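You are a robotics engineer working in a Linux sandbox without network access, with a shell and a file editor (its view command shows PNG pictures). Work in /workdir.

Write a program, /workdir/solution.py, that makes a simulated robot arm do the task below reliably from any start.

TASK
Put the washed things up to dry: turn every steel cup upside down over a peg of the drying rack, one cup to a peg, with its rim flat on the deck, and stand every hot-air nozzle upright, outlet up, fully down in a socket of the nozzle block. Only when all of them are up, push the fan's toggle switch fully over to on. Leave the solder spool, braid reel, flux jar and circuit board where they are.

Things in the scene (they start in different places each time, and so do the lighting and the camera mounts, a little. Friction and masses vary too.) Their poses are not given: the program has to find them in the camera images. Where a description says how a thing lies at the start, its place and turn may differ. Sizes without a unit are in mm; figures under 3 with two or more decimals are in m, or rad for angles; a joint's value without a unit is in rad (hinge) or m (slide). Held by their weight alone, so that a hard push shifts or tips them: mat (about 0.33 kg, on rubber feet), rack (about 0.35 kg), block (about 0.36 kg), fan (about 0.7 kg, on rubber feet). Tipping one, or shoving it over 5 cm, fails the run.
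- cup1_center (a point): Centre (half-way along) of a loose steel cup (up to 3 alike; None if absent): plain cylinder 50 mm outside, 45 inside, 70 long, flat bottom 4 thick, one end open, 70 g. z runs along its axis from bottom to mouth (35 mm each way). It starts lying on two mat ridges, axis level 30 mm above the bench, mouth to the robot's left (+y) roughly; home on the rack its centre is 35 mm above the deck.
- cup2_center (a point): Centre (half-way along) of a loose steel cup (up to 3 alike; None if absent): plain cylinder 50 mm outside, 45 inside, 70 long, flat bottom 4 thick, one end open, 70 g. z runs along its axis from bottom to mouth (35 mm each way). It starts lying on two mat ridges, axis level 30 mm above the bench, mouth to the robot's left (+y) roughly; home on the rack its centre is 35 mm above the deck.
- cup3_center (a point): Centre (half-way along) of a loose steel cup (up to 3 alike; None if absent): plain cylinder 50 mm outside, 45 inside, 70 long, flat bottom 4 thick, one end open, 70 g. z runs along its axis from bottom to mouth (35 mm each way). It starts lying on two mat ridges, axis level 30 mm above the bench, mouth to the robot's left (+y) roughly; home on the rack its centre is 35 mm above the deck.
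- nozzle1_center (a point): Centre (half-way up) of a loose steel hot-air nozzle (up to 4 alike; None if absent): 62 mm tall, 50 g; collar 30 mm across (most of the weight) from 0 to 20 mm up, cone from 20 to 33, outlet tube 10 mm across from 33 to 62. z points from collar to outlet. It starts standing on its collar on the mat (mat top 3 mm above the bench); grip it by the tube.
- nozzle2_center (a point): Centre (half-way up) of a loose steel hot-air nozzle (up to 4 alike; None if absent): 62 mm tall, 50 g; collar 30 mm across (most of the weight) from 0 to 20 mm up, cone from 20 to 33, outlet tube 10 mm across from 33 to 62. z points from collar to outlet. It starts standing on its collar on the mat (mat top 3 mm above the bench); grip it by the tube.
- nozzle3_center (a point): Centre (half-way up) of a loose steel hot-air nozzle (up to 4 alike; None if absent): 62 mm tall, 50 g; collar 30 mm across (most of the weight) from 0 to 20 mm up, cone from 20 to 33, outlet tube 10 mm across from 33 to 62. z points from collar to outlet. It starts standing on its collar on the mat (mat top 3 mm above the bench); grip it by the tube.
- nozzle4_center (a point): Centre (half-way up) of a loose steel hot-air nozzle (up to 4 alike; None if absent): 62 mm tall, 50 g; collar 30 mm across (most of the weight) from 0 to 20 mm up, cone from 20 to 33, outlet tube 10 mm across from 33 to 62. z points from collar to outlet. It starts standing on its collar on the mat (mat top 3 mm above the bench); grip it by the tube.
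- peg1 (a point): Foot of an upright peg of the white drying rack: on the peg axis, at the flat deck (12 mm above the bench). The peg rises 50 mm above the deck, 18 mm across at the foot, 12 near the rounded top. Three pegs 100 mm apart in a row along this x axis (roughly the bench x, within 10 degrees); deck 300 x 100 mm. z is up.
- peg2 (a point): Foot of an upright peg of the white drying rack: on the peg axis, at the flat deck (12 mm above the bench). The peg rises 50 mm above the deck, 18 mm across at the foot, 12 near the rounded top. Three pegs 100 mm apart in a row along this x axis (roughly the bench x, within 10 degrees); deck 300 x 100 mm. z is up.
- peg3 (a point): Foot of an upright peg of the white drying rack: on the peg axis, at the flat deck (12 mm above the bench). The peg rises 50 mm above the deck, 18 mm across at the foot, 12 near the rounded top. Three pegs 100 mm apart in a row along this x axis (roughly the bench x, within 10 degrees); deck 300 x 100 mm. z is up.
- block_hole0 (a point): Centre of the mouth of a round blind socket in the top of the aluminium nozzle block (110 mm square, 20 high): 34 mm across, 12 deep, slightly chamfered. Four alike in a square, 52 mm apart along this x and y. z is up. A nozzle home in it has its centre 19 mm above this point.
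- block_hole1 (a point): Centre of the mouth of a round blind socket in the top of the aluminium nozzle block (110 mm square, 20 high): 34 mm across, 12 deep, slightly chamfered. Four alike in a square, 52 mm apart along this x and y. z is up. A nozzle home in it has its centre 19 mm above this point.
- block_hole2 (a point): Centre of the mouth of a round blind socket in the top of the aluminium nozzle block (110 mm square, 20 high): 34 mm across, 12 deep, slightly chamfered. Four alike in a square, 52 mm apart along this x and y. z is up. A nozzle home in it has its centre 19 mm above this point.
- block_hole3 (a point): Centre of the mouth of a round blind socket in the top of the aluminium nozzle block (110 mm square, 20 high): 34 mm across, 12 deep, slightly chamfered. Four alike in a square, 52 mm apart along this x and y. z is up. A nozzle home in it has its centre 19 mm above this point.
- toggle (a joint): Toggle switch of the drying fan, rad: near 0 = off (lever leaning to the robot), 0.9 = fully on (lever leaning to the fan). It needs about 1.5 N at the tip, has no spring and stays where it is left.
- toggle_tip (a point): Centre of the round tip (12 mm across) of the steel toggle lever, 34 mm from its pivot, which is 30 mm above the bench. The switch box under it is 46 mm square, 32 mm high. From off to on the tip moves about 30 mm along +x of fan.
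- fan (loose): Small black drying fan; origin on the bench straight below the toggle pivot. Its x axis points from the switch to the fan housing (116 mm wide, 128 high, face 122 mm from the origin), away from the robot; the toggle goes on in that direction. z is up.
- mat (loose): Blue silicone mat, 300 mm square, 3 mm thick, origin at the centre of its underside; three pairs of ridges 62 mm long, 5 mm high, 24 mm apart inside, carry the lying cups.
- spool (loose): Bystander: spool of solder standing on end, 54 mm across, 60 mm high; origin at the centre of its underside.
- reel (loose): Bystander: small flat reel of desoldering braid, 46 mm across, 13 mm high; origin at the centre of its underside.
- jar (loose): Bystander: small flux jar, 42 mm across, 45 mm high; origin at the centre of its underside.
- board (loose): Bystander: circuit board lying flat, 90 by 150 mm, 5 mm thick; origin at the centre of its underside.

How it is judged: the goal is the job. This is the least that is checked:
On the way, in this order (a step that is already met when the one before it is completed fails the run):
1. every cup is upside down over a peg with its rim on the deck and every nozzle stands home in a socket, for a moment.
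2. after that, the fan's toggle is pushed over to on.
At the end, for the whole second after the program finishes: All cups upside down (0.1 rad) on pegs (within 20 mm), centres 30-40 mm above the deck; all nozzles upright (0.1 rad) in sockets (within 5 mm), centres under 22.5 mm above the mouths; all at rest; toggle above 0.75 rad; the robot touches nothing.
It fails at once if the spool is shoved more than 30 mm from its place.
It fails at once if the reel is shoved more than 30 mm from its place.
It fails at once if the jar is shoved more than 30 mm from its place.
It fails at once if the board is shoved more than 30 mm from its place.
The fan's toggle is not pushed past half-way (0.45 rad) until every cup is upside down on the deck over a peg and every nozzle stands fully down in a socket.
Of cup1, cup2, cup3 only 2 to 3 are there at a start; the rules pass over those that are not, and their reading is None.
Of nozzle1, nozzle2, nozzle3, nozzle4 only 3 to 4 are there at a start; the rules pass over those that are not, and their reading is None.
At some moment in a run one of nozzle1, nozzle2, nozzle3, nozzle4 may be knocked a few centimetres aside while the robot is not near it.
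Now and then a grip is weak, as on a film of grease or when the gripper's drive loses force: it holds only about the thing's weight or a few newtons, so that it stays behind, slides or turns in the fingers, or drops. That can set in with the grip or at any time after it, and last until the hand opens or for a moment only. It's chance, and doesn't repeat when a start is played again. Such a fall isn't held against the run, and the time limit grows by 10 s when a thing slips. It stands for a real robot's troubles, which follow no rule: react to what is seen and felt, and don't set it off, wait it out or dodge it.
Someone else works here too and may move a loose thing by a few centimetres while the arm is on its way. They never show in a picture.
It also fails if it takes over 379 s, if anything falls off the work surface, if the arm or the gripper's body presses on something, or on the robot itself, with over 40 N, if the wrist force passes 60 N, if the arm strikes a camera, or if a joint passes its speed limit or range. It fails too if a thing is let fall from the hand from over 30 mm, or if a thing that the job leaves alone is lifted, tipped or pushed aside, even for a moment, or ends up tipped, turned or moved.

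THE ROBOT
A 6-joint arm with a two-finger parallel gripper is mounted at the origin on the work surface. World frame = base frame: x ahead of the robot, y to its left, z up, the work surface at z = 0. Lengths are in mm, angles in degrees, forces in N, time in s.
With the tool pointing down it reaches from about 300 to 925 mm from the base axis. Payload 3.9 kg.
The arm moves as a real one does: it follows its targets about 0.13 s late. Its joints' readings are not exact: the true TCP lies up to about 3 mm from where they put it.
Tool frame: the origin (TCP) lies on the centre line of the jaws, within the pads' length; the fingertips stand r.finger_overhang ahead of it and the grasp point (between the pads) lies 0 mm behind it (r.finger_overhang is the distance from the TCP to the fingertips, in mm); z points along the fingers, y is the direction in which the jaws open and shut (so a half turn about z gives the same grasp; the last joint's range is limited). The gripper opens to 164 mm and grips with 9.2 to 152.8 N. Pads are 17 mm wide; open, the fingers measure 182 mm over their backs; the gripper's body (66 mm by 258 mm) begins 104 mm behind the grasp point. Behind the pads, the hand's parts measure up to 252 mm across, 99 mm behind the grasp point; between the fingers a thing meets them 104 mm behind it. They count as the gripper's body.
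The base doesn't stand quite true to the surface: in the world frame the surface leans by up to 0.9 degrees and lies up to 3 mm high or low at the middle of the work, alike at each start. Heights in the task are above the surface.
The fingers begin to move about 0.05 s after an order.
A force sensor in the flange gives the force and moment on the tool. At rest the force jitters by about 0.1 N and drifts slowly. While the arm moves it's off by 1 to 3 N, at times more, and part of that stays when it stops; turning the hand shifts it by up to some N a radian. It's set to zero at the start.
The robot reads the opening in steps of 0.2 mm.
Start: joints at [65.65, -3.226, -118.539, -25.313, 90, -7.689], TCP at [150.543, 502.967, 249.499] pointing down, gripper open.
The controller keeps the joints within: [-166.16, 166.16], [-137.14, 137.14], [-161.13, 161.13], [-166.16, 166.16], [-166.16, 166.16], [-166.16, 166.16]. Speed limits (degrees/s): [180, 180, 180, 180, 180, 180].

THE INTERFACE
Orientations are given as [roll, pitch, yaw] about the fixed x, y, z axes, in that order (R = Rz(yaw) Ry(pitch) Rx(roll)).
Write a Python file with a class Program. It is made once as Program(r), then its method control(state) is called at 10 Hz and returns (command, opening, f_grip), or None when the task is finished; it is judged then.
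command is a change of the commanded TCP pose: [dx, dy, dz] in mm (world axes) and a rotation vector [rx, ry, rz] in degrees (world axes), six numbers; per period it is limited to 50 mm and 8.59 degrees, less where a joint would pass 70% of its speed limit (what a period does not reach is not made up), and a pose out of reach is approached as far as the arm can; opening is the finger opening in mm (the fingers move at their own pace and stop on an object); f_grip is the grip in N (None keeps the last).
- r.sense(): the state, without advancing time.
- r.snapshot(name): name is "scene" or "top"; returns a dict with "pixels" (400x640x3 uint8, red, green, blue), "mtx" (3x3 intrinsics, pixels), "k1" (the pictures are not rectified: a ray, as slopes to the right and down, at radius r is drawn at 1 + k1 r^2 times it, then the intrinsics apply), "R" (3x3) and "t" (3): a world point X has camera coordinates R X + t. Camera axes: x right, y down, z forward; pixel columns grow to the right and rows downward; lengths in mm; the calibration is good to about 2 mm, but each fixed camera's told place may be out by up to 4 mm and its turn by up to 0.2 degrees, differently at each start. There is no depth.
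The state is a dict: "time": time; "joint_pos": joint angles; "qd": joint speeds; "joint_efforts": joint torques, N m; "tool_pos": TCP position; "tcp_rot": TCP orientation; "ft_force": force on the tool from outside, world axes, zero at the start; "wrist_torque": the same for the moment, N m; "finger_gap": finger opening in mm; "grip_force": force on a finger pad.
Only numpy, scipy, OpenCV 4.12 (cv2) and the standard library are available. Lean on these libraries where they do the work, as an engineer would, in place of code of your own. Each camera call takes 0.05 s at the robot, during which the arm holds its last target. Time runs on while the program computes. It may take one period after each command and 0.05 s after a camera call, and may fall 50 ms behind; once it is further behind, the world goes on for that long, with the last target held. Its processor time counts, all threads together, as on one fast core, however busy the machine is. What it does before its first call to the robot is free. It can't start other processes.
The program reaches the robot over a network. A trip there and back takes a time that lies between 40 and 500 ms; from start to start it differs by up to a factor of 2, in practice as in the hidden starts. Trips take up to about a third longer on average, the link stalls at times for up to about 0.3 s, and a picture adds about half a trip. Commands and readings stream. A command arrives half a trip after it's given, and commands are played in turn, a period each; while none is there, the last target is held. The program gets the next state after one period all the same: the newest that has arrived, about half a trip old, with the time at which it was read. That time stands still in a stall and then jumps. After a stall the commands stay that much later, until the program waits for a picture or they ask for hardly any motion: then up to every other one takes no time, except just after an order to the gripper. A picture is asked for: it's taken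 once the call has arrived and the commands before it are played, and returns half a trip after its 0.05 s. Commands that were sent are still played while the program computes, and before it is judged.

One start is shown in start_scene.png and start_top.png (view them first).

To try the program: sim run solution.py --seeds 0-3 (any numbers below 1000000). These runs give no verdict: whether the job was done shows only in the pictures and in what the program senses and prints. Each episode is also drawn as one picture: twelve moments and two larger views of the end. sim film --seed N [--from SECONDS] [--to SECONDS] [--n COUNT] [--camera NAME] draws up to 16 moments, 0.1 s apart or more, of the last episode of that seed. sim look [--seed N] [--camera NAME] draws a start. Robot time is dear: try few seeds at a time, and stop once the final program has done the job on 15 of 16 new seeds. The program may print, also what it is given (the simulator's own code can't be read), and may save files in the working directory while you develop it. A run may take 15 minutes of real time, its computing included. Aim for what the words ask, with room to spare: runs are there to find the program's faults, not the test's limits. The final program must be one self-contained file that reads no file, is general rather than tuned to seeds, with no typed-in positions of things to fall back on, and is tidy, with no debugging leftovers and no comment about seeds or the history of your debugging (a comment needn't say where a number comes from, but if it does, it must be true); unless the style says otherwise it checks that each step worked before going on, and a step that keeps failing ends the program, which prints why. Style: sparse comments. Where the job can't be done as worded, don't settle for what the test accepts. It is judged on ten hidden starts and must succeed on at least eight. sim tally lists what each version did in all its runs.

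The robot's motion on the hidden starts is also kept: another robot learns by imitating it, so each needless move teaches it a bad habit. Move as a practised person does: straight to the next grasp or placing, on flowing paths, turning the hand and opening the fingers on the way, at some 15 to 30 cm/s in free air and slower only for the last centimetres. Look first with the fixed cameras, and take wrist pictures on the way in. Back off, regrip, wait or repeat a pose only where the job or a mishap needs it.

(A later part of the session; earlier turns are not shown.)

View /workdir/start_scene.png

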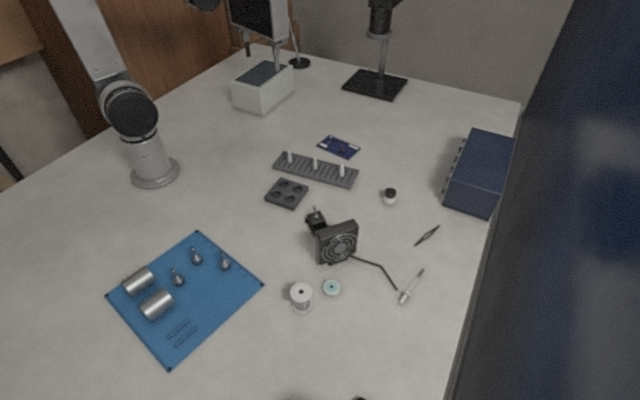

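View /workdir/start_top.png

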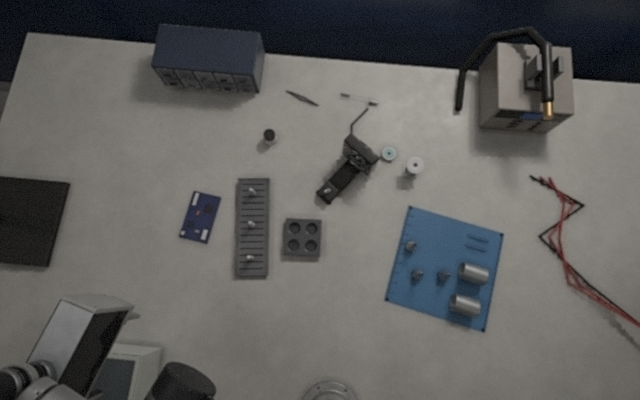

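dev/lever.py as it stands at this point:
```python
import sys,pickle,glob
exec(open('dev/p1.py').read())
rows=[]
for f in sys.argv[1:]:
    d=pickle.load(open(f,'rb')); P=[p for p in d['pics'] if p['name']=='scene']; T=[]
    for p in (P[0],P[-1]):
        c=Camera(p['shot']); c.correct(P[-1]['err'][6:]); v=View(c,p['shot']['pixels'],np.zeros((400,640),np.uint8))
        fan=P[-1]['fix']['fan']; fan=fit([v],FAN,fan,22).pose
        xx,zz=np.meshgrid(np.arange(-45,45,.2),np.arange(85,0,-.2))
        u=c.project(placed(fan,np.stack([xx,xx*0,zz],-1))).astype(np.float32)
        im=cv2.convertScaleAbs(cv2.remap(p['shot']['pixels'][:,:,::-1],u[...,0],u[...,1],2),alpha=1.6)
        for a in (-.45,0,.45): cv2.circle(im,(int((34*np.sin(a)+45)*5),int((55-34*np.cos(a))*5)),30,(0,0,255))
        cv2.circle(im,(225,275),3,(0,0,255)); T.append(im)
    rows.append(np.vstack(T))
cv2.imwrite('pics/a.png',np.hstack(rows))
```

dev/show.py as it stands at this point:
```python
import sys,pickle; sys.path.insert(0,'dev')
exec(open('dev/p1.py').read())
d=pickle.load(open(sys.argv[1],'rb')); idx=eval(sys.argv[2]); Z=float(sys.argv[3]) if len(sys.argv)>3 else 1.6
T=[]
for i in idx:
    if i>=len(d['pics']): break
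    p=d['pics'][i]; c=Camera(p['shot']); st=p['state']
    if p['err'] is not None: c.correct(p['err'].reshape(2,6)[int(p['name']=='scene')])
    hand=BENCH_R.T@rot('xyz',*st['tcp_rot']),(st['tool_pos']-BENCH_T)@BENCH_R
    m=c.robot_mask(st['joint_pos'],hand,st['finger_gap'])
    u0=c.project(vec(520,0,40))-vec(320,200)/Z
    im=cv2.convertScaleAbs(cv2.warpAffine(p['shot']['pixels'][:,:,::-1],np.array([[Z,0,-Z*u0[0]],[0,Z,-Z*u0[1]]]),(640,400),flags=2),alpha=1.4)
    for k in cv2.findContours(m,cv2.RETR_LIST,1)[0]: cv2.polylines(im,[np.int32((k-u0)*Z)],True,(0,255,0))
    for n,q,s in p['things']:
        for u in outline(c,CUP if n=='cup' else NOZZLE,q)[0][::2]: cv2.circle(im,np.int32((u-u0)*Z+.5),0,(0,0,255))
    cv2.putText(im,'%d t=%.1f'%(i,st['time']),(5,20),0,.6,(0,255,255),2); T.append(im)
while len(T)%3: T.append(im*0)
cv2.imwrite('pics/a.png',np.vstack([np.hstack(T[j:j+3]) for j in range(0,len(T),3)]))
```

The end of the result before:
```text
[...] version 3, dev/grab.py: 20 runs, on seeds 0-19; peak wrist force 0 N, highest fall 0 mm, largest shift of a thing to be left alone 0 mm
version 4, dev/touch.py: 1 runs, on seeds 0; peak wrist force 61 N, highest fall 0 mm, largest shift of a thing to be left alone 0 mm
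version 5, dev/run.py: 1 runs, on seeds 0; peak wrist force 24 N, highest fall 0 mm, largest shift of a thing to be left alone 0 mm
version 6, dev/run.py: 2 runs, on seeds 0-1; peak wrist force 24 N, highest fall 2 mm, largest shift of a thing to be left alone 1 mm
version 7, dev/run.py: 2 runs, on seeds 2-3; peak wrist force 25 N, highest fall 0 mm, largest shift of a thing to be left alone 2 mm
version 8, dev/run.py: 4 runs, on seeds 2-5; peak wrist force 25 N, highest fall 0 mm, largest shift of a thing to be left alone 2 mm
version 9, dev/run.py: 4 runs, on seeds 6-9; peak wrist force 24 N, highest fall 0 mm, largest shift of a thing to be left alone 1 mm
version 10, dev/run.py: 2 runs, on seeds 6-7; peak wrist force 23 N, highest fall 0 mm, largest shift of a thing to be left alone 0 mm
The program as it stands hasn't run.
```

```bash
cd /workdir; sed -n 340,502p dev/p2.py
```

```bash
cd /workdir; python3 dev/lever.py data/old2/*.pkl; python3 - <<'E'
import pickle,glob,numpy as np
np.set_printoptions(precision=1,suppress=True,linewidth=200)
for f in sorted(glob.glob('data/old2/*')):
    d=pickle.load(open(f,'rb')); print(f)
    P=[n for n in d['notes'] if n[1]=='push']
    for n in P[::1][6:]: print('%.1f'%n[0],*n[2:])
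    for n in d['notes']:
        if n[1].startswith('fixture') and n[0]>P[0][0]-1: print(n)
E
```

View /workdir/pics/a.png

```text
                rough = search(new, thing.shape, pose, grid(21, 3.5), turns).pose
                rough[2] += self.support(rough) - self.support(at)
                fits.append(fit(new, thing.shape, rough, 4, 9 if pose[4] == 90 else 0, 3))
        slots = self.free_slots(thing)
        homes = [search(new, thing.shape, pose, grid(10 if thing.cup else 2, 1)) for _, pose in slots]
        best, i = max(fits, key=lambda f: f.score), np.argmax([f.score for f in homes])
        self.note('find', thing.name, [(round(float(f.score), 2), round(float(f.seen), 2), f.pose) for f in sorted(fits, key=lambda f: -f.score)[:3]], homes[i].score)
        rival = best.score - (.02 if dist(best.pose, homes[i].pose) < 40 else .15)
        if homes[i].score > max(.6 * PRESENT, rival):
            thing.pose, thing.slot, thing.checked = homes[i].pose, slots[i][0], True
            return True
        if best.score < PRESENT or best.seen < .35:
            return False
        old, thing.pose = thing.pose, best.pose
        if thing.cup:
            if thing.lying and abs(wrap(best.pose[3] - old[3])) > 90:
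                thing.pose = flipped(best.pose)
            self.settle_on_ridges(thing)
            thing.doubt |= not (thing.lying and 45 < old[4] < 135 and abs(wrap(thing.pose[3] - old[3])) < 35
                                and dist(thing.pose, old) < 70)
        thing.strayed = thing.lying != thing.cup or not self.on_mat(thing) or thing.doubt
        self.sharpen(thing, views[0])
        return True

    def settle_on_ridges(self, thing):
        mat = self.fixtures['mat']
        x, y, _ = (thing.pose[:3] - mat[:3]) @ frame(mat)
        askew = wrap(thing.pose[3] - mat[3] - 90, 180)
        if thing.lying and self.on_mat(thing) and abs(wrap(x, 95)) < 8 and y < -30 and abs(askew) < 12:
            thing.pose[2:4] = 30, thing.pose[3] - askew

    def stand_aside(self, place, angle):
        bearing = np.clip(azimuth(place) + angle, -65, 70)
        yaw = bearing - np.clip(joints_for(self.pose)[5], -140, 140)
        yield from self.approach(unwound(vec(*480 * heading(bearing)[:2], 200, yaw, 0)), self.opening)

    def recover(self, thing, views=()):
        """Finds the thing again, moving the arm out of the way if it has to."""
        views = {v.name: v for v in views}
        for aside in None, -45, 60:
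            if aside:
                yield from self.stand_aside(thing.pose, aside)
                views = {}
            if self.find(thing, [views.get(name) or self.look(name) for name in ('top', 'scene')]):
                self.note('found', thing.pose, thing.slot, thing.strayed, thing.doubt)
                return
        raise Stop(f'a {thing.name} is lost')

    def check_placed(self, view, again=False):
        """Notes which of the placed things show in their slots, and returns those that do not."""
        done = [t for t in self.things if t.slot is not None and t is not self.load]
        due = [t for t in done if (again or not t.checked)
               and unhidden(view.hidden, outline(view.camera, t.shape, t.pose)[0]).mean() > .8]
        if not due:
            return []
        for name in {'rack' if t.cup else 'block' for t in due}:
            self.check_fixture(name, view)
        new, missing = self.news(view, done), []
        for thing in due:
            home = search([new], thing.shape, thing.pose, grid(12, 2) if thing.cup else grid(2, 1))
            near = search([new], thing.shape, thing.pose, grid(20, 2))
            self.note('placed', view.name, thing.name, thing.slot, home.score, near.score, home.seen, home.pose - thing.pose)
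            thing.checked = home.score > max(.5 * PRESENT, near.score - .15)
            if not thing.checked:
                missing.append(thing)
            elif thing.cup:
                thing.pose = home.pose
        return missing

    def all_up(self, view):
        """Makes sure that every thing has been seen in its slot, and finds again those that are not."""
        missing = self.check_placed(view, again=True)
        unseen = lambda: [t for t in self.things if not t.checked and t not in missing]
        if unseen():
            missing += self.check_placed(self.look('top'))
        if unseen():
            yield from self.stand_aside(self.fixtures['block'], -45)
            missing += self.check_placed(self.look('scene'))
        for thing in {*missing, *unseen()}:
            print(f'A {thing.name} does not show in its place.')
            thing.slot = None
            yield from self.recover(thing)
        return all(t.slot is not None for t in self.things)

    # ---- planning

    def slots(self, thing):
        if thing.cup:
            return [vec(*p + 35 * UP, 0, 180) for p in placed(self.fixtures['rack'], PEGS)]
        return [vec(*p + 19 * UP, 0, 0) for p in placed(self.fixtures['block'], SOCKETS)]

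    def free_slots(self, thing):
        taken = [t.slot for t in self.things if t.cup == thing.cup]
        return [(i, pose) for i, pose in enumerate(self.slots(thing)) if i not in taken]

    def rests(self, thing):
        """Free places on the mat's ridges, where a cup can be laid down."""
        mat = self.fixtures['mat']
        poses = [vec(*placed(mat, (x, -75, 30)), mat[3] + turn, 90) for x in (-95, 0, 95) for turn in (90, -90)]
        return [(None, p) for p in poses if all(dist(p, t.pose) > 58 for t in self.things if t is not thing)]

    def clearance(self, pose, thing):
        points = hand_points(thing.opening) @ hand_frame(pose).T + pose[:3]
        gaps = [30.]
        for name in 'rack', 'block', 'fan':
            local = (points - self.fixtures[name][:3]) @ frame(self.fixtures[name])
            gaps += [box_distance(local, s).min() for s in FIXTURES[name].solids]
            if name == 'fan':
                gaps.append(rod_distance(local + (8, 0, 0), 14, 30, 68).min())
            if name == 'rack':
                gaps += [rod_distance(local - peg, 9, 0, 50).min() for peg in PEGS]
        for other in self.things:
            if other is not thing:
                local = (points - other.pose[:3]) @ frame(other.pose)
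                rods = [(25, -35, 35)] if other.cup else [(15, -31, -6), (5, -6, 31)]
                gaps += [rod_distance(local, *rod).min() for rod in rods]
        return min(gaps)

    def grasps(self, thing):
        """Hand poses that grip the thing, each with the thing's pitch in the hand's plane."""
        pose, axis = thing.pose, frame(thing.pose)[:, 2]
        if thing.lying:
            ways = [(pose[3] + turn, sign * pose[4], lean) for turn, sign in ((0, 1), (180, -1))
                    for lean in (-45, -30, 0, 30, 45)]
        else:
            ways = [(yaw, pose[4], lean) for yaw in range(-180, 180, 15) for lean in ((-45, 45) if thing.cup else (0,))]
        for yaw, pitch, lean in ways:
            grasp = vec(0, 0, 0, yaw, lean)
            if thing.cup:
                grasp[:3] = pose[:3] - (0 if thing.doubt else 5) * axis + (2 if thing.strayed else 6) * hand_frame(grasp)[:, 2]
            else:
                grasp[:3] = pose[:3] + (21 * axis + 4 * UP if thing.lying else 27 * UP)
            if reachable(grasp) and reachable(shifted(grasp, 90 * UP)):
                yield unwound(grasp), pitch

    def placings(self, pick, pitch, held, goals):
        """Ways to bring a thing, gripped at pick with its centre at held in the hand, to the goals."""
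        for slot, goal in goals:
            if goal[4] == 90:
                ways = [(goal[3], 90), (goal[3] + 180, -90)]
            else:
                ways = [(pick[3] + turn, goal[4]) for turn in (0, -15, 15, -30, 30, -60, 60, -100, 100, -140, 140, 180)]
            for yaw, end in ways:
                place = vec(0, 0, 0, yaw, wrap(pick[4] + end - pitch))
                if abs(place[4]) <= 60:
                    place[:3] = goal[:3] - hand_frame(place) @ held
                    yield Plan(pick, place, goal, slot, .5 * abs(wrap(yaw - pick[3])) + 4 * max(abs(place[4]) - 45, 0)
                               + .1 * dist(pick, place))

    def easiest(self, thing, plans):
        best = None
        for plan in sorted(plans, key=lambda p: p.cost):
            if best and plan.cost >= best.cost:
                break
            if reachable(plan.place) and reachable(shifted(plan.place, 90 * UP)):
                plan.place, room = unwound(plan.place), self.clearance(plan.place, thing)
                plan.cost += 25 * max(6 - room, 0) + (100 if abs(plan.place[3] - plan.pick[3]) > 180 else 0)
                if room > 1 and (best is None or plan.cost < best.cost):
                    best = plan
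        return best

    def plan(self, thing, goals):
        """The easiest way to take the thing to one of the goals, given as (slot, pose)."""
```

```text
data/old2/r_114888.pkl
78.9 [-41.2   0.1  79.9] [-0.4 -0.2 -0. ] [ 3.  15.6  3.4]
79.0 [-40.8   0.1  77.2] [-0.5 -0.4  0. ] [-0.2 -3.2 13.4]
79.1 [-40.6   0.2  75.1] [-0.2 -0.6  0.1] [ 8.2  0.3 12.6]
79.2 [-40.3   0.2  73.6] [-0.9 -0.8  0. ] [-9.6 -3.7 11.7]
79.3 [-40.1   0.2  72.3] [-0.9  0.1  0.5] [ 2.4 -8.3  8.8]
79.4 [-39.7   0.2  69.7] [-0.3 -0.7 -0.5] [-10.7   3.7  21.4]
79.5 [-39.3   0.2  68. ] [-0.9  0.3  0.1] [ -7.9 -11.2   7.5]
79.6 [-38.9   0.2  65.9] [-0.4  0.2 -0. ] [ 0.1  3.5 15.5]
79.7 [-38.7   0.   64. ] [-0.7 -0.   0.1] [-2.2 -4.9 12.4]
79.8 [-37.8  -0.1  62.1] [-0.5 -0.8 -0.1] [-3.7 12.  17.1]
79.9 [-35.7   0.   61.5] [-0.7 -0.9 -0.2] [-6.9  6.9 16.4]
80.0 [-34.1   0.2  61.6] [-0.8 -0.5 -0.2] [ 4.2 -9.3 15.3]
80.1 [-31.3   0.   61.7] [-1.5  0.1 -0.2] [4.1 4.4 5.1]
80.2 [-30.3  -0.1  61.9] [-1.  -0.4 -0.1] [-31.   59.   11.4]
80.3 [-28.1   0.   62.6] [-5.3 -1.2  4.2] [-235.5 1058.2    7.2]
80.4 [-26.4   0.1  63.7] [-4.  -0.4  2.8] [-131.9  660.8   16.5]
80.5 [-24.9   0.   64.6] [-2.5 -0.   1.4] [-69.9 415.5   7.7]
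80.6 [-23.7   0.   65.3] [-2.7  0.6  0.2] [-34.7 251.5   0.6]
80.7 [-21.5   0.   66.5] [-2.1 -0.7 -1. ] [15.7 46.3  2. ]
80.8 [-19.8   0.   67.3] [-1.9  0.3 -0.8] [ 26.9 -14.7  -2.4]
80.9 [-18.3  -0.   68. ] [-1.9 -0.1 -0.3] [ 26.9 -43.1   5.4]
81.0 [-16.4   0.   68.8] [-1.5 -0.1 -0.2] [ 34.5 -91.6   5.2]
81.1 [-14.9  -0.   69.2] [-1.7  0.6 -0.5] [  15.6 -146.9    1. ]
81.2 [-12.4  -0.   69.9] [-1.3  0.3 -0. ] [   6.9 -204.9  -15.6]
81.3 [-10.6  -0.   70.1] [-1.3 -0.4  0.2] [  18.  -262.5    2.4]
81.4 [-8.6 -0.  70.2] [-1.7  0.2  0.4] [   4.  -306.6   -7.2]
81.5 [-6.5 -0.  70.3] [-1.7 -1.   0.5] [  -3.  -347.    11.6]
81.6 [-5.  -0.1 70.2] [-1.3 -0.8  0.9] [ -10.2 -396.9   16.1]
81.7 [-2.6  0.  70. ] [-0.9 -0.6  1.3] [ -22.8 -443.1    1.3]
81.8 [-0.6 -0.  69.7] [-1.3 -0.1  1.3] [ -27.2 -506.9   16.4]
81.9 [ 1.   0.  69.4] [-4.5 -0.8  6.3] [-91.1 479.1  46.6]
82.0 [ 3.   0.2 69.5] [-3.7 -0.7  7.4] [-64.2 688.5  13.6]
82.1 [ 5.   0.3 69.5] [-4.1 -0.3  6.9] [-33.4 575.4  12.3]
82.2 [ 7.   0.3 69.5] [-3.4  0.3  7. ] [-37.2 591.4   2. ]
82.3 [ 8.6  0.3 69.5] [-3.7 -0.4  6.8] [-35.3 577.2  11.2]
82.4 [ 9.3  0.3 69.5] [-3.5 -0.6  6.9] [-28.8 608.5  12.5]
82.5 [ 9.7  0.3 69.5] [-3.6 -0.4  6.8] [-36.2 677.9   1.2]
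82.6 [ 9.7  0.3 69.5] [-3.6 -0.7  7.1] [-44.4 670.   24.9]
(77.6583, 'fixture', 'fan', 'scene', np.float32(0.8934148), np.float32(1.0000001), array([-0.2, -0.2,  0. ,  0. ,  0. ]))
(77.6583, 'fixture', 'rack', 'scene', np.float32(0.46669933), np.float32(0.14711726), array([-0. , -0.1,  0. ,  0. ,  0. ]))
(77.6583, 'fixture again', np.float32(0.46629885), np.float32(0.14688927), array([ 0. , -0.1,  0. ,  0. ,  0. ]))
(78.2417, 'fixture', 'block', 'top', np.float32(0.82500386), np.float32(0.74716), array([ 4.5, -2.8,  0. ,  0. ,  0. ]))
(78.2417, 'fixture again', np.float32(0.89485717), np.float32(0.7533773), array([ 3.8, -3. ,  0. ,  3.5,  0. ]))
(84.5, 'fixture', 'fan', 'scene', np.float32(0.52671486), np.float32(1.0), array([6.5, 0.4, 0. , 0. , 0. ]))
(84.5, 'fixture again', np.float32(0.72560346), np.float32(1.0), array([ 8.7, -3.4,  0. ,  0.5,  0. ]))
data/old2/r_28766.pkl
65.0 [-40.8   0.5  81.3] [0.8 0.1 0.6] [-6.1 12.8 11.3]
65.1 [-40.8   0.5  78.5] [ 0.8 -0.1 -0.2] [-17.4  -5.2  -0.7]
65.2 [-40.7   0.5  76.3] [ 0.6 -0.2  0.9] [-4.4  8.2  5. ]
65.3 [-40.6   0.7  74.4] [0.6 0.1 0.9] [-20.9   6.5  -1.9]
65.4 [-40.4   0.7  71.9] [ 0.4 -0.9  0.8] [-22.4   7.4   3. ]
65.5 [-40.    0.6  70.2] [ 0.2 -0.2  0.7] [-14.8   6.   13.7]
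65.6 [-39.6   0.4  68.4] [ 0.2 -0.7  0.4] [-25.7   9.3  13.2]
65.7 [-39.    0.3  66.4] [ 0.2 -0.   0.6] [-26.8   4.9   2.5]
65.8 [-38.8   0.1  65.1] [ 0.1 -0.1  0.4] [ -4.9 -11.3  -0.8]
65.9 [-37.9  -0.3  62.1] [ 0.1 -0.3  0. ] [-13.7  32.5  -8.1]
66.0 [-36.   -0.2  61.4] [-0.2 -0.7  0.2] [-22.   26.9 -13. ]
66.1 [-33.5   0.2  61.6] [-0.2 -0.  -0. ] [-0.   7.1 -3.4]
66.2 [-31.3  -0.1  61.7] [ 0.1 -0.8 -0.2] [-23.7   3.1  11. ]
66.3 [-30.1  -0.2  61.8] [-0.4 -0.7 -0.2] [-11.4   9.5 -13.9]
66.4 [-28.7   0.   62.2] [-3.3 -1.3  2.5] [-295.9  762.2   -3.3]
66.4 [-28.1   0.   62.5] [-3.1 -1.2  2. ] [-271.1  709.5    1.1]
66.6 [-25.6   0.   64.1] [-1.9 -1.   0.7] [-181.7  409.9   11.4]
66.7 [-24.   -0.   65.1] [-1.5 -0.9 -0.2] [-141.4  240.     5.5]
66.8 [-22.2  -0.1  66. ] [-1.3 -0.1 -0.9] [-103.8   87.4    2.3]
66.9 [-20.7  -0.   66.9] [-1.1 -0.4 -0.3] [-30.4  48.4   9.3]
67.0 [-19.    0.   67.7] [-1.2  0.2 -1.1] [-12.9 -18.4   1.5]
67.1 [-16.9   0.1  68.6] [-0.9 -0.3 -0.8] [-31.1 -79.    2.6]
67.2 [-15.7   0.   69.1] [-1.1 -0.1 -0.2] [-27.  -96.5  -7.1]
67.3 [-13.2  -0.   69.7] [-1.1 -1.  -0.4] [ -34.  -182.8    8.2]
67.4 [-11.3   0.   70. ] [-1.3 -0.7  0.1] [ -39.4 -230.5   -1.2]
67.5 [-10.    0.   70.1] [-1.4 -0.5 -0.5] [ -41.9 -280.3   13.3]
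67.6 [-8.  -0.1 70.2] [-1.4 -0.4 -0.2] [ -64.  -329.9    3.9]
67.7 [-5.5 -0.  70.2] [-0.6 -0.7 -0.1] [ -85.4 -404.7   41.4]
67.8 [-3.7 -0.1 70.1] [-0.7 -0.7  0.7] [ -99.  -439.    43.2]
67.9 [-2.  -0.1 69.9] [-1.1 -0.9 -0.2] [ -97.4 -479.7   38.3]
68.0 [ 0.4 -0.  69.5] [-2.4 -0.4  1.6] [ -92.6 -164.6   37.5]
68.1 [ 2.   0.1 69.4] [-2.5 -0.5  4.1] [-62.  213.4  50.5]
68.2 [ 4.   0.2 69.4] [-2.2  0.2  3.1] [-14.1 124.6  31.6]
68.3 [ 5.6  0.3 69.5] [-2.1 -0.2  3.1] [-19.8 107.1   7.3]
68.4 [ 7.4  0.3 69.5] [-2.  -0.   3.3] [-19.9  81.9  19.8]
68.5 [ 9.1  0.4 69.5] [-2.3 -0.3  4.1] [-20.8  97.   22.5]
68.6 [ 9.5  0.4 69.5] [-2.3 -0.3  4.2] [-20.7 140.2  12.3]
68.7 [ 9.6  0.3 69.5] [-2.5 -0.5  4.5] [-26.  169.3  24.2]
(64.2917, 'fixture', 'fan', 'scene', np.float32(0.9629676), np.float32(1.0000001), array([0.1, 0. , 0. , 0. , 0. ]))
(64.2917, 'fixture', 'block', 'scene', np.float32(0.78342277), np.float32(0.30721813), array([-0.2, -0.8,  0. ,  0. ,  0. ]))
(64.2917, 'fixture again', np.float32(0.7921441), np.float32(0.30899552), array([-0.1, -0.8,  0. ,  0. ,  0. ]))
(70.7, 'fixture', 'fan', 'scene', np.float32(0.6010349), np.float32(1.0), array([ 5.9, -1.6,  0. ,  0. ,  0. ]))
(70.7, 'fixture again', np.float32(0.8415793), np.float32(1.0), array([ 9.6, -3.8,  0. ,  0. ,  0. ]))
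data/old2/r_49896.pkl
75.6 [-41.1   0.1  79.6] [-0.6  0.8 -0.2] [ 15.3  17.7 -13.8]
75.7 [-40.9   0.1  77.3] [-1.   0.7  0. ] [ 20.5  18.4 -21.3]
75.8 [-40.6   0.1  75.2] [-0.4  0.6 -0.4] [ 8.3  1.7 -8. ]
75.9 [-40.3   0.2  73.3] [-0.3  0.8  0.3] [ 13.2  -9.6 -15.4]
76.0 [-40.    0.1  71.3] [-0.1  1.  -0. ] [ 28.4   4.2 -17.2]
76.1 [-39.7   0.2  69.5] [-0.3  0.6  0.2] [ 9.2 20.2 -6.8]
76.2 [-39.2   0.2  67.5] [-0.4  0.7  0.3] [ 16.8  -5.6 -22.4]
76.3 [-38.9   0.2  65.6] [-0.5  0.4  0.4] [ 13.9   0.1 -13.7]
76.5 [-38.7   0.1  63.1] [-1.2  0.4 -0.1] [  4.6  52.9 -30.9]
76.5 [-37.3   0.1  61.7] [-0.7  0.3 -0.2] [ 5.6 22.9 -2.9]
76.7 [-35.    0.1  61.5] [-0.8  0.8  0.1] [ 21.9  18.4 -23.9]
76.7 [-32.8   0.1  61.6] [-1.  1. -0.] [ 26.   15.2 -40.9]
76.8 [-30.9   0.1  61.8] [-0.   0.3 -0.6] [ 25.6  -3.4 -16.7]
77.0 [-29.1  -0.1  62.1] [-0.8 -0.  -0.4] [23.5 -2.6 -8.4]
77.0 [-27.7  -0.2  62.7] [-3.4  0.3  0.5] [ 67.4 523.3  -5.2]
77.2 [-26.1  -0.2  63.7] [-2.9  0.7 -0.1] [ 48.4 361.7 -12.6]
77.2 [-25.   -0.2  64.4] [-2.1 -0.1 -1. ] [ 61.8 226.9 -17.8]
77.3 [-22.8  -0.2  65.7] [-2.3  0.  -1.4] [65.6 98.7 -3.2]
77.4 [-21.5  -0.2  66.4] [-2.2  0.5 -1.3] [ 71.5  48.1 -18.3]
77.5 [-19.6  -0.2  67.4] [-2.6  0.8 -1.9] [ 91.8  -4.4 -25.8]
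77.6 [-17.8  -0.2  68.2] [-2.6  0.1 -2.3] [ 77.2 -47.  -12.7]
77.7 [-16.3  -0.2  68.8] [-2.3  0.8 -1.7] [ 66.8 -83.3 -26.1]
77.8 [-14.1  -0.2  69.4] [-2.   0.9 -1.7] [  81.8 -161.3    4.2]
77.9 [-12.5  -0.2  69.8] [-2.4  0.6 -2. ] [  83.3 -201.9  -13.3]
78.0 [-10.1  -0.2  70.1] [-2.7  0.  -1.9] [  68.3 -282.4   14. ]
78.2 [-7.9 -0.2 70.2] [-3.3 -0.2 -2.1] [  66.7 -298.6   16.2]
78.2 [-6.1 -0.3 70.2] [-2.8  0.4 -1.7] [  59.4 -336.4   11.9]
78.3 [-4.9 -0.3 70.1] [-3.2 -0.3 -2.1] [  72.7 -384.6   14.1]
78.4 [-2.6 -0.3 70. ] [-3.4  0.1 -2.2] [  61.5 -448.3    5.2]
78.5 [-0.4 -0.3 69.6] [-3.1  0.6 -2.4] [  80.2 -523.5   18.5]
78.6 [ 1.  -0.3 69.3] [-5.8  0.1  2.1] [ 68.7 507.2  31.4]
78.7 [ 3.2 -0.1 69.4] [-6.4  0.6  3. ] [ 73.3 683.8  12.7]
78.8 [ 5.5 -0.  69.4] [-6.4  0.   2.8] [ 76.2 566.6  23. ]
78.9 [ 7.2  0.  69.4] [-5.8 -0.3  2.9] [108.6 533.4  13.1]
79.0 [ 8.9  0.1 69.5] [-5.9  0.6  2.8] [110. 513.  14.]
79.1 [ 9.5  0.1 69.4] [-6.   0.2  2.3] [104.3 567.9  17.5]
79.2 [ 9.7  0.1 69.5] [-6.6  0.3  2.7] [ 99.9 593.3  22.2]
79.3 [ 9.7  0.2 69.4] [-6.6  0.   2.7] [103.1 597.2  17.2]
(74.575, 'fixture', 'fan', 'scene', np.float32(0.93698716), np.float32(1.0), array([-0.3, -0.1,  0. ,  0. ,  0. ]))
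(74.9333, 'fixture', 'block', 'top', np.float32(0.7147818), np.float32(0.76216), array([-1.9,  2.4,  0. ,  0. ,  0. ]))
(74.9333, 'fixture again', np.float32(0.91467047), np.float32(0.7319457), array([-2. ,  3.7,  0. ,  7. ,  0. ]))
(81.1417, 'fixture', 'fan', 'scene', np.float32(0.67205423), np.float32(0.99999994), array([ 6.1, -0.1,  0. ,  0. ,  0. ]))
(81.1417, 'fixture again', np.float32(0.82582253), np.float32(0.99999994), array([ 8.8, -1.9,  0. ,  0.5,  0. ]))
data/old2/r_98645.pkl
59.0 [-40.4   0.6  84. ] [-0.3 -0.6 -0.8] [-16.1   9.5   1.2]
59.1 [-40.8   0.4  78.8] [ 0.1 -0.5 -0.1] [-8.2  7.6 14.3]
59.2 [-40.7   0.5  76.5] [ 0.3 -0.  -0.4] [-24.7   1.3  -1.4]
59.3 [-40.5   0.5  74.6] [-0.5 -0.6  0.1] [-10.2   9.8  10.2]
59.4 [-40.4   0.7  72.8] [-0.1 -0.   0.2] [-10.   10.8   1.7]
59.5 [-40.    0.6  70.2] [ 0.  -0.1 -0.3] [-7.5  0.   7.5]
59.6 [-39.6   0.4  68.5] [ 0.1 -0.1 -0. ] [-24.3  17.2   4.5]
59.7 [-39.1   0.3  66.6] [-0.3  0.1  0.1] [-5.8 -9.7 -2.3]
59.8 [-38.9   0.1  65. ] [ 0.1  0.2 -0.1] [-6.3  0.2 19.2]
59.9 [-38.   -0.2  62.2] [-0.5 -0.   0.1] [-17.8  24.9  21.4]
60.0 [-36.3  -0.1  61.4] [-0.7  0.1  0.1] [-15.8  16.1  11.3]
60.1 [-34.2   0.1  61.5] [-0.7  0.2 -0.4] [-19.5 -12.3  -0.8]
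60.2 [-31.9   0.1  61.7] [-0.8 -0.5 -0.2] [-9.5 19.4 15.9]
60.3 [-30.   -0.2  61.8] [-0.4 -0.8  0.3] [-14.9  -9.8  23.8]
60.4 [-28.5  -0.   62.2] [-0.8 -0.6  0.1] [-6.   4.4  7.6]
60.5 [-27.3  -0.   62.8] [-2.8 -0.8 -0.4] [-140.6  437.8   17.3]
60.6 [-25.5  -0.1  64. ] [-2.4 -0.1 -0.5] [-123.9  253.5   12.9]
60.6 [-25.5  -0.1  64. ] [-2.4 -0.1 -0.5] [-123.9  253.5   12.9]
60.8 [-21.9  -0.1  66.2] [-2.1 -0.7 -1.1] [-52.1  55.3  16.6]
60.9 [-20.8  -0.1  66.8] [-1.8 -0.8 -0.8] [-33.3  16.3  15.9]
61.0 [-19.6  -0.1  67.3] [-2.  -0.5 -1.1] [-74.   10.4  10.2]
61.1 [-17.4  -0.1  68.3] [-1.6 -0.7 -0.8] [-60.8 -66.1  12.1]
61.2 [-15.9  -0.1  68.9] [-2.1 -1.  -1.8] [ -61.  -111.8   19.3]
61.3 [-14.3  -0.1  69.3] [-1.7 -0.7 -0.9] [ -46.1 -140.4   19.2]
61.4 [-12.1  -0.1  69.8] [-2.2 -0.3 -0.9] [ -71.4 -220.6   23. ]
61.5 [-10.   -0.1  70. ] [-1.9 -0.7 -1.1] [-100.  -281.6   28.4]
61.6 [-8.2 -0.1 70.1] [-2.  -0.6 -1.1] [-112.1 -313.3   26.7]
61.7 [-6.  -0.2 70.2] [-1.5 -0.5 -1.1] [-154.1 -375.8   45.1]
61.8 [-3.9 -0.2 70. ] [-1.8 -0.8 -0.5] [-130.9 -424.1   36.9]
61.9 [-1.9 -0.2 69.8] [-1.9 -1.  -0.8] [-142.4 -477.8   54.7]
62.0 [-0.  -0.2 69.6] [-2.1 -1.  -0.1] [-145.4 -443.5   59.5]
62.1 [ 1.7  0.1 69.4] [-3.1 -0.4  3.3] [-51.6 260.6  36. ]
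62.2 [ 3.5  0.2 69.4] [-3.3 -0.3  3.6] [  1.1 256.1  11. ]
62.3 [ 5.7  0.3 69.5] [-3.7  0.3  2.9] [  7.6 206.    1.2]
62.4 [ 7.6  0.3 69.5] [-3.5  0.2  3. ] [  4.  180.6  -1.1]
62.5 [ 8.6  0.4 69.5] [-3.  -0.8  3.2] [  3.8 199.4  10.8]
62.6 [ 9.5  0.3 69.4] [-4.1 -0.5  3.4] [ 21.2 237.6   7.1]
62.7 [ 9.7  0.4 69.4] [-4.2 -0.5  3.5] [ 16.1 276.1   8.2]
(58.375, 'fixture', 'fan', 'scene', np.float32(0.8837815), np.float32(1.0), array([-0.1,  0.1,  0. ,  0. ,  0. ]))
(58.375, 'fixture', 'block', 'scene', np.float32(0.8016833), np.float32(0.37318915), array([ 0.3, -1.6,  0. ,  0. ,  0. ]))
(64.6667, 'fixture', 'fan', 'scene', np.float32(0.61465985), np.float32(1.0), array([ 6.3, -0.1,  0. ,  0. ,  0. ]))
(64.6667, 'fixture again', np.float32(0.71865815), np.float32(1.0), array([ 8.9, -1.2,  0. , -0.5,  0. ]))
```

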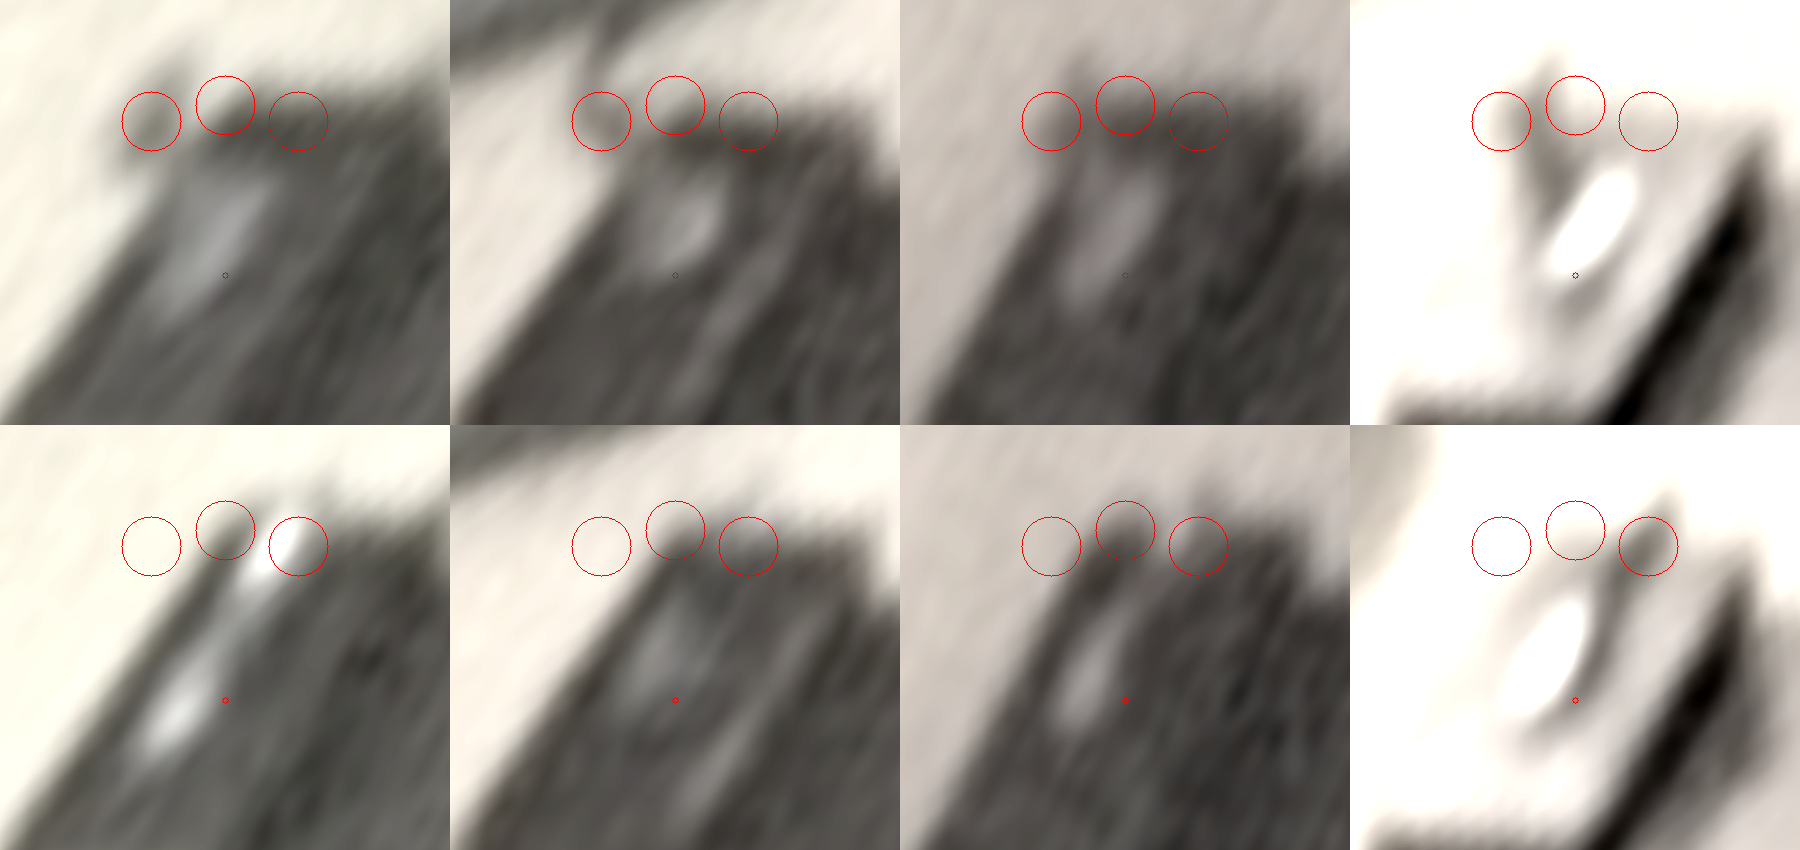

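```bash
cd /workdir; python3 dev/t6.py; python3 - <<'E'
import pickle
exec(open('dev/p1.py').read())
d=pickle.load(open('data/old2/r_28766.pkl','rb'))
for p in d['pics'][:2]:
    c=Camera(p['shot']); print(p['name'],c.at,c.K[0,0], c.jacobian(vec(550,100,20)))
print(d['pics'][3]['things'],d['pics'][3]['fix'])
E
```

```bash
cd /workdir; python3 dev/show.py data/old2/r_28766.pkl "range(6,18)" 2.2
```

View /workdir/pics/a.png

```text
[ 0.16 -0.24] [ 0.82  0.25  0.05  0.85  0.43  0.76 -0.27  0.86  2.95  0.91  0.05  0.85]
[ 0.17 -0.15] [nan nan nan nan nan nan nan nan nan nan nan nan]
[ 0.25 -0.2 ] [-0.39 -2.43 -1.29 -1.86 -0.32 -2.55 -2.05 -1.16  3.25 -1.26 -1.29 -1.86]
[ 0.29 -0.26] [-2.85 -1.4  -3.09 -0.69 -3.11 -1.01 -2.92 -0.57  0.69 -0.13 -3.09 -0.69]
[ 0.08 -0.12] [nan nan nan nan nan nan nan nan nan nan nan nan]
[ 0.15 -0.13] [-2.08 -1.53 -1.15 -1.33 -1.44 -1.82 -0.92 -0.74 -1.46 -1.48 -0.5  -1.38]
[ 0.2  -0.15] [ 0.66 -1.64  0.08 -0.53  0.21 -1.16  0.09  0.44  0.49 -0.01  0.03 -0.61]
[ 0.24 -0.25] [-1.98  1.33 -0.42  0.39 -1.14  0.67  0.53 -0.08  0.03 -0.93 -0.43  0.42]
mean [nan nan nan nan nan nan nan nan nan nan nan nan] 
sd   [nan nan nan nan nan nan nan nan nan nan nan nan]
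34 [-0.86 -0.73 -0.78 -0.67  0.06 -0.73 -0.01] [1.48 1.45 1.5  1.45 1.53 1.46 0.08]
[-6.18 -0.91] 1.3955588680471689
[-5.98 -0.78] 1.3612118338381924
[-6.83 -0.84] 1.3943916323982017
[-4.72 -0.71] 1.3947425308238883
[5.92 0.11] 1.45420863637297
[-6.22 -0.78] 1.3636587130318567
top [ 321.884887     71.3446266  1184.91865955] 384.93476335888795 [[ 0.03354592 -0.32289862 -0.00137375]
 [-0.31715808 -0.03247301 -0.06296915]]
scene [ 954.34236444 -612.77825659  830.11512192] 357.0606823391225 [[ 0.27543933  0.14195037 -0.01248288]
 [ 0.09219664 -0.19776847 -0.22024023]]
[('cup', array([524.5, 238.6, 111. ,   0. , 180. ]), 1), ('cup', array([ 534.70812259, -295.40117186,   30.        ,   79.98260498,
         90.        ]), None), ('nozzle', array([ 503.94630091, -202.48650869,   34.        ,    0.        ,
          0.        ]), None), ('nozzle', array([515.71953706, -97.47523585,  34.        ,   0.        ,
         0.        ]), None), ('nozzle', array([ 611.72920775, -161.51669204,   34.        ,    0.        ,
          0.        ]), None), ('nozzle', array([ 653.23003827, -227.29554554,   34.        ,    0.        ,
          0.        ]), None)] {'mat': array([ 547.73551258, -221.09001081,    0.        ,  -10.01739502,
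          0.        ]), 'rack': array([525.80466442, 237.8864679 ,   0.        ,  -4.        ,
         0.        ]), 'block': array([535.06850642,  48.47699764,   0.        ,  -4.5       ,
         0.        ]), 'fan': array([674.90877727, 101.54933754,   0.        , -23.5       ,
         0.        ])}
/workdir/dev/t6.py:16: RuntimeWarning: invalid value encountered in divide
  w=np.maximum(g-thr,0)*(rad-np.hypot(xx-u[0],yy-u[1])).clip(0,1); u=vec((w*xx).sum(),(w*yy).sum())/w.sum()
```

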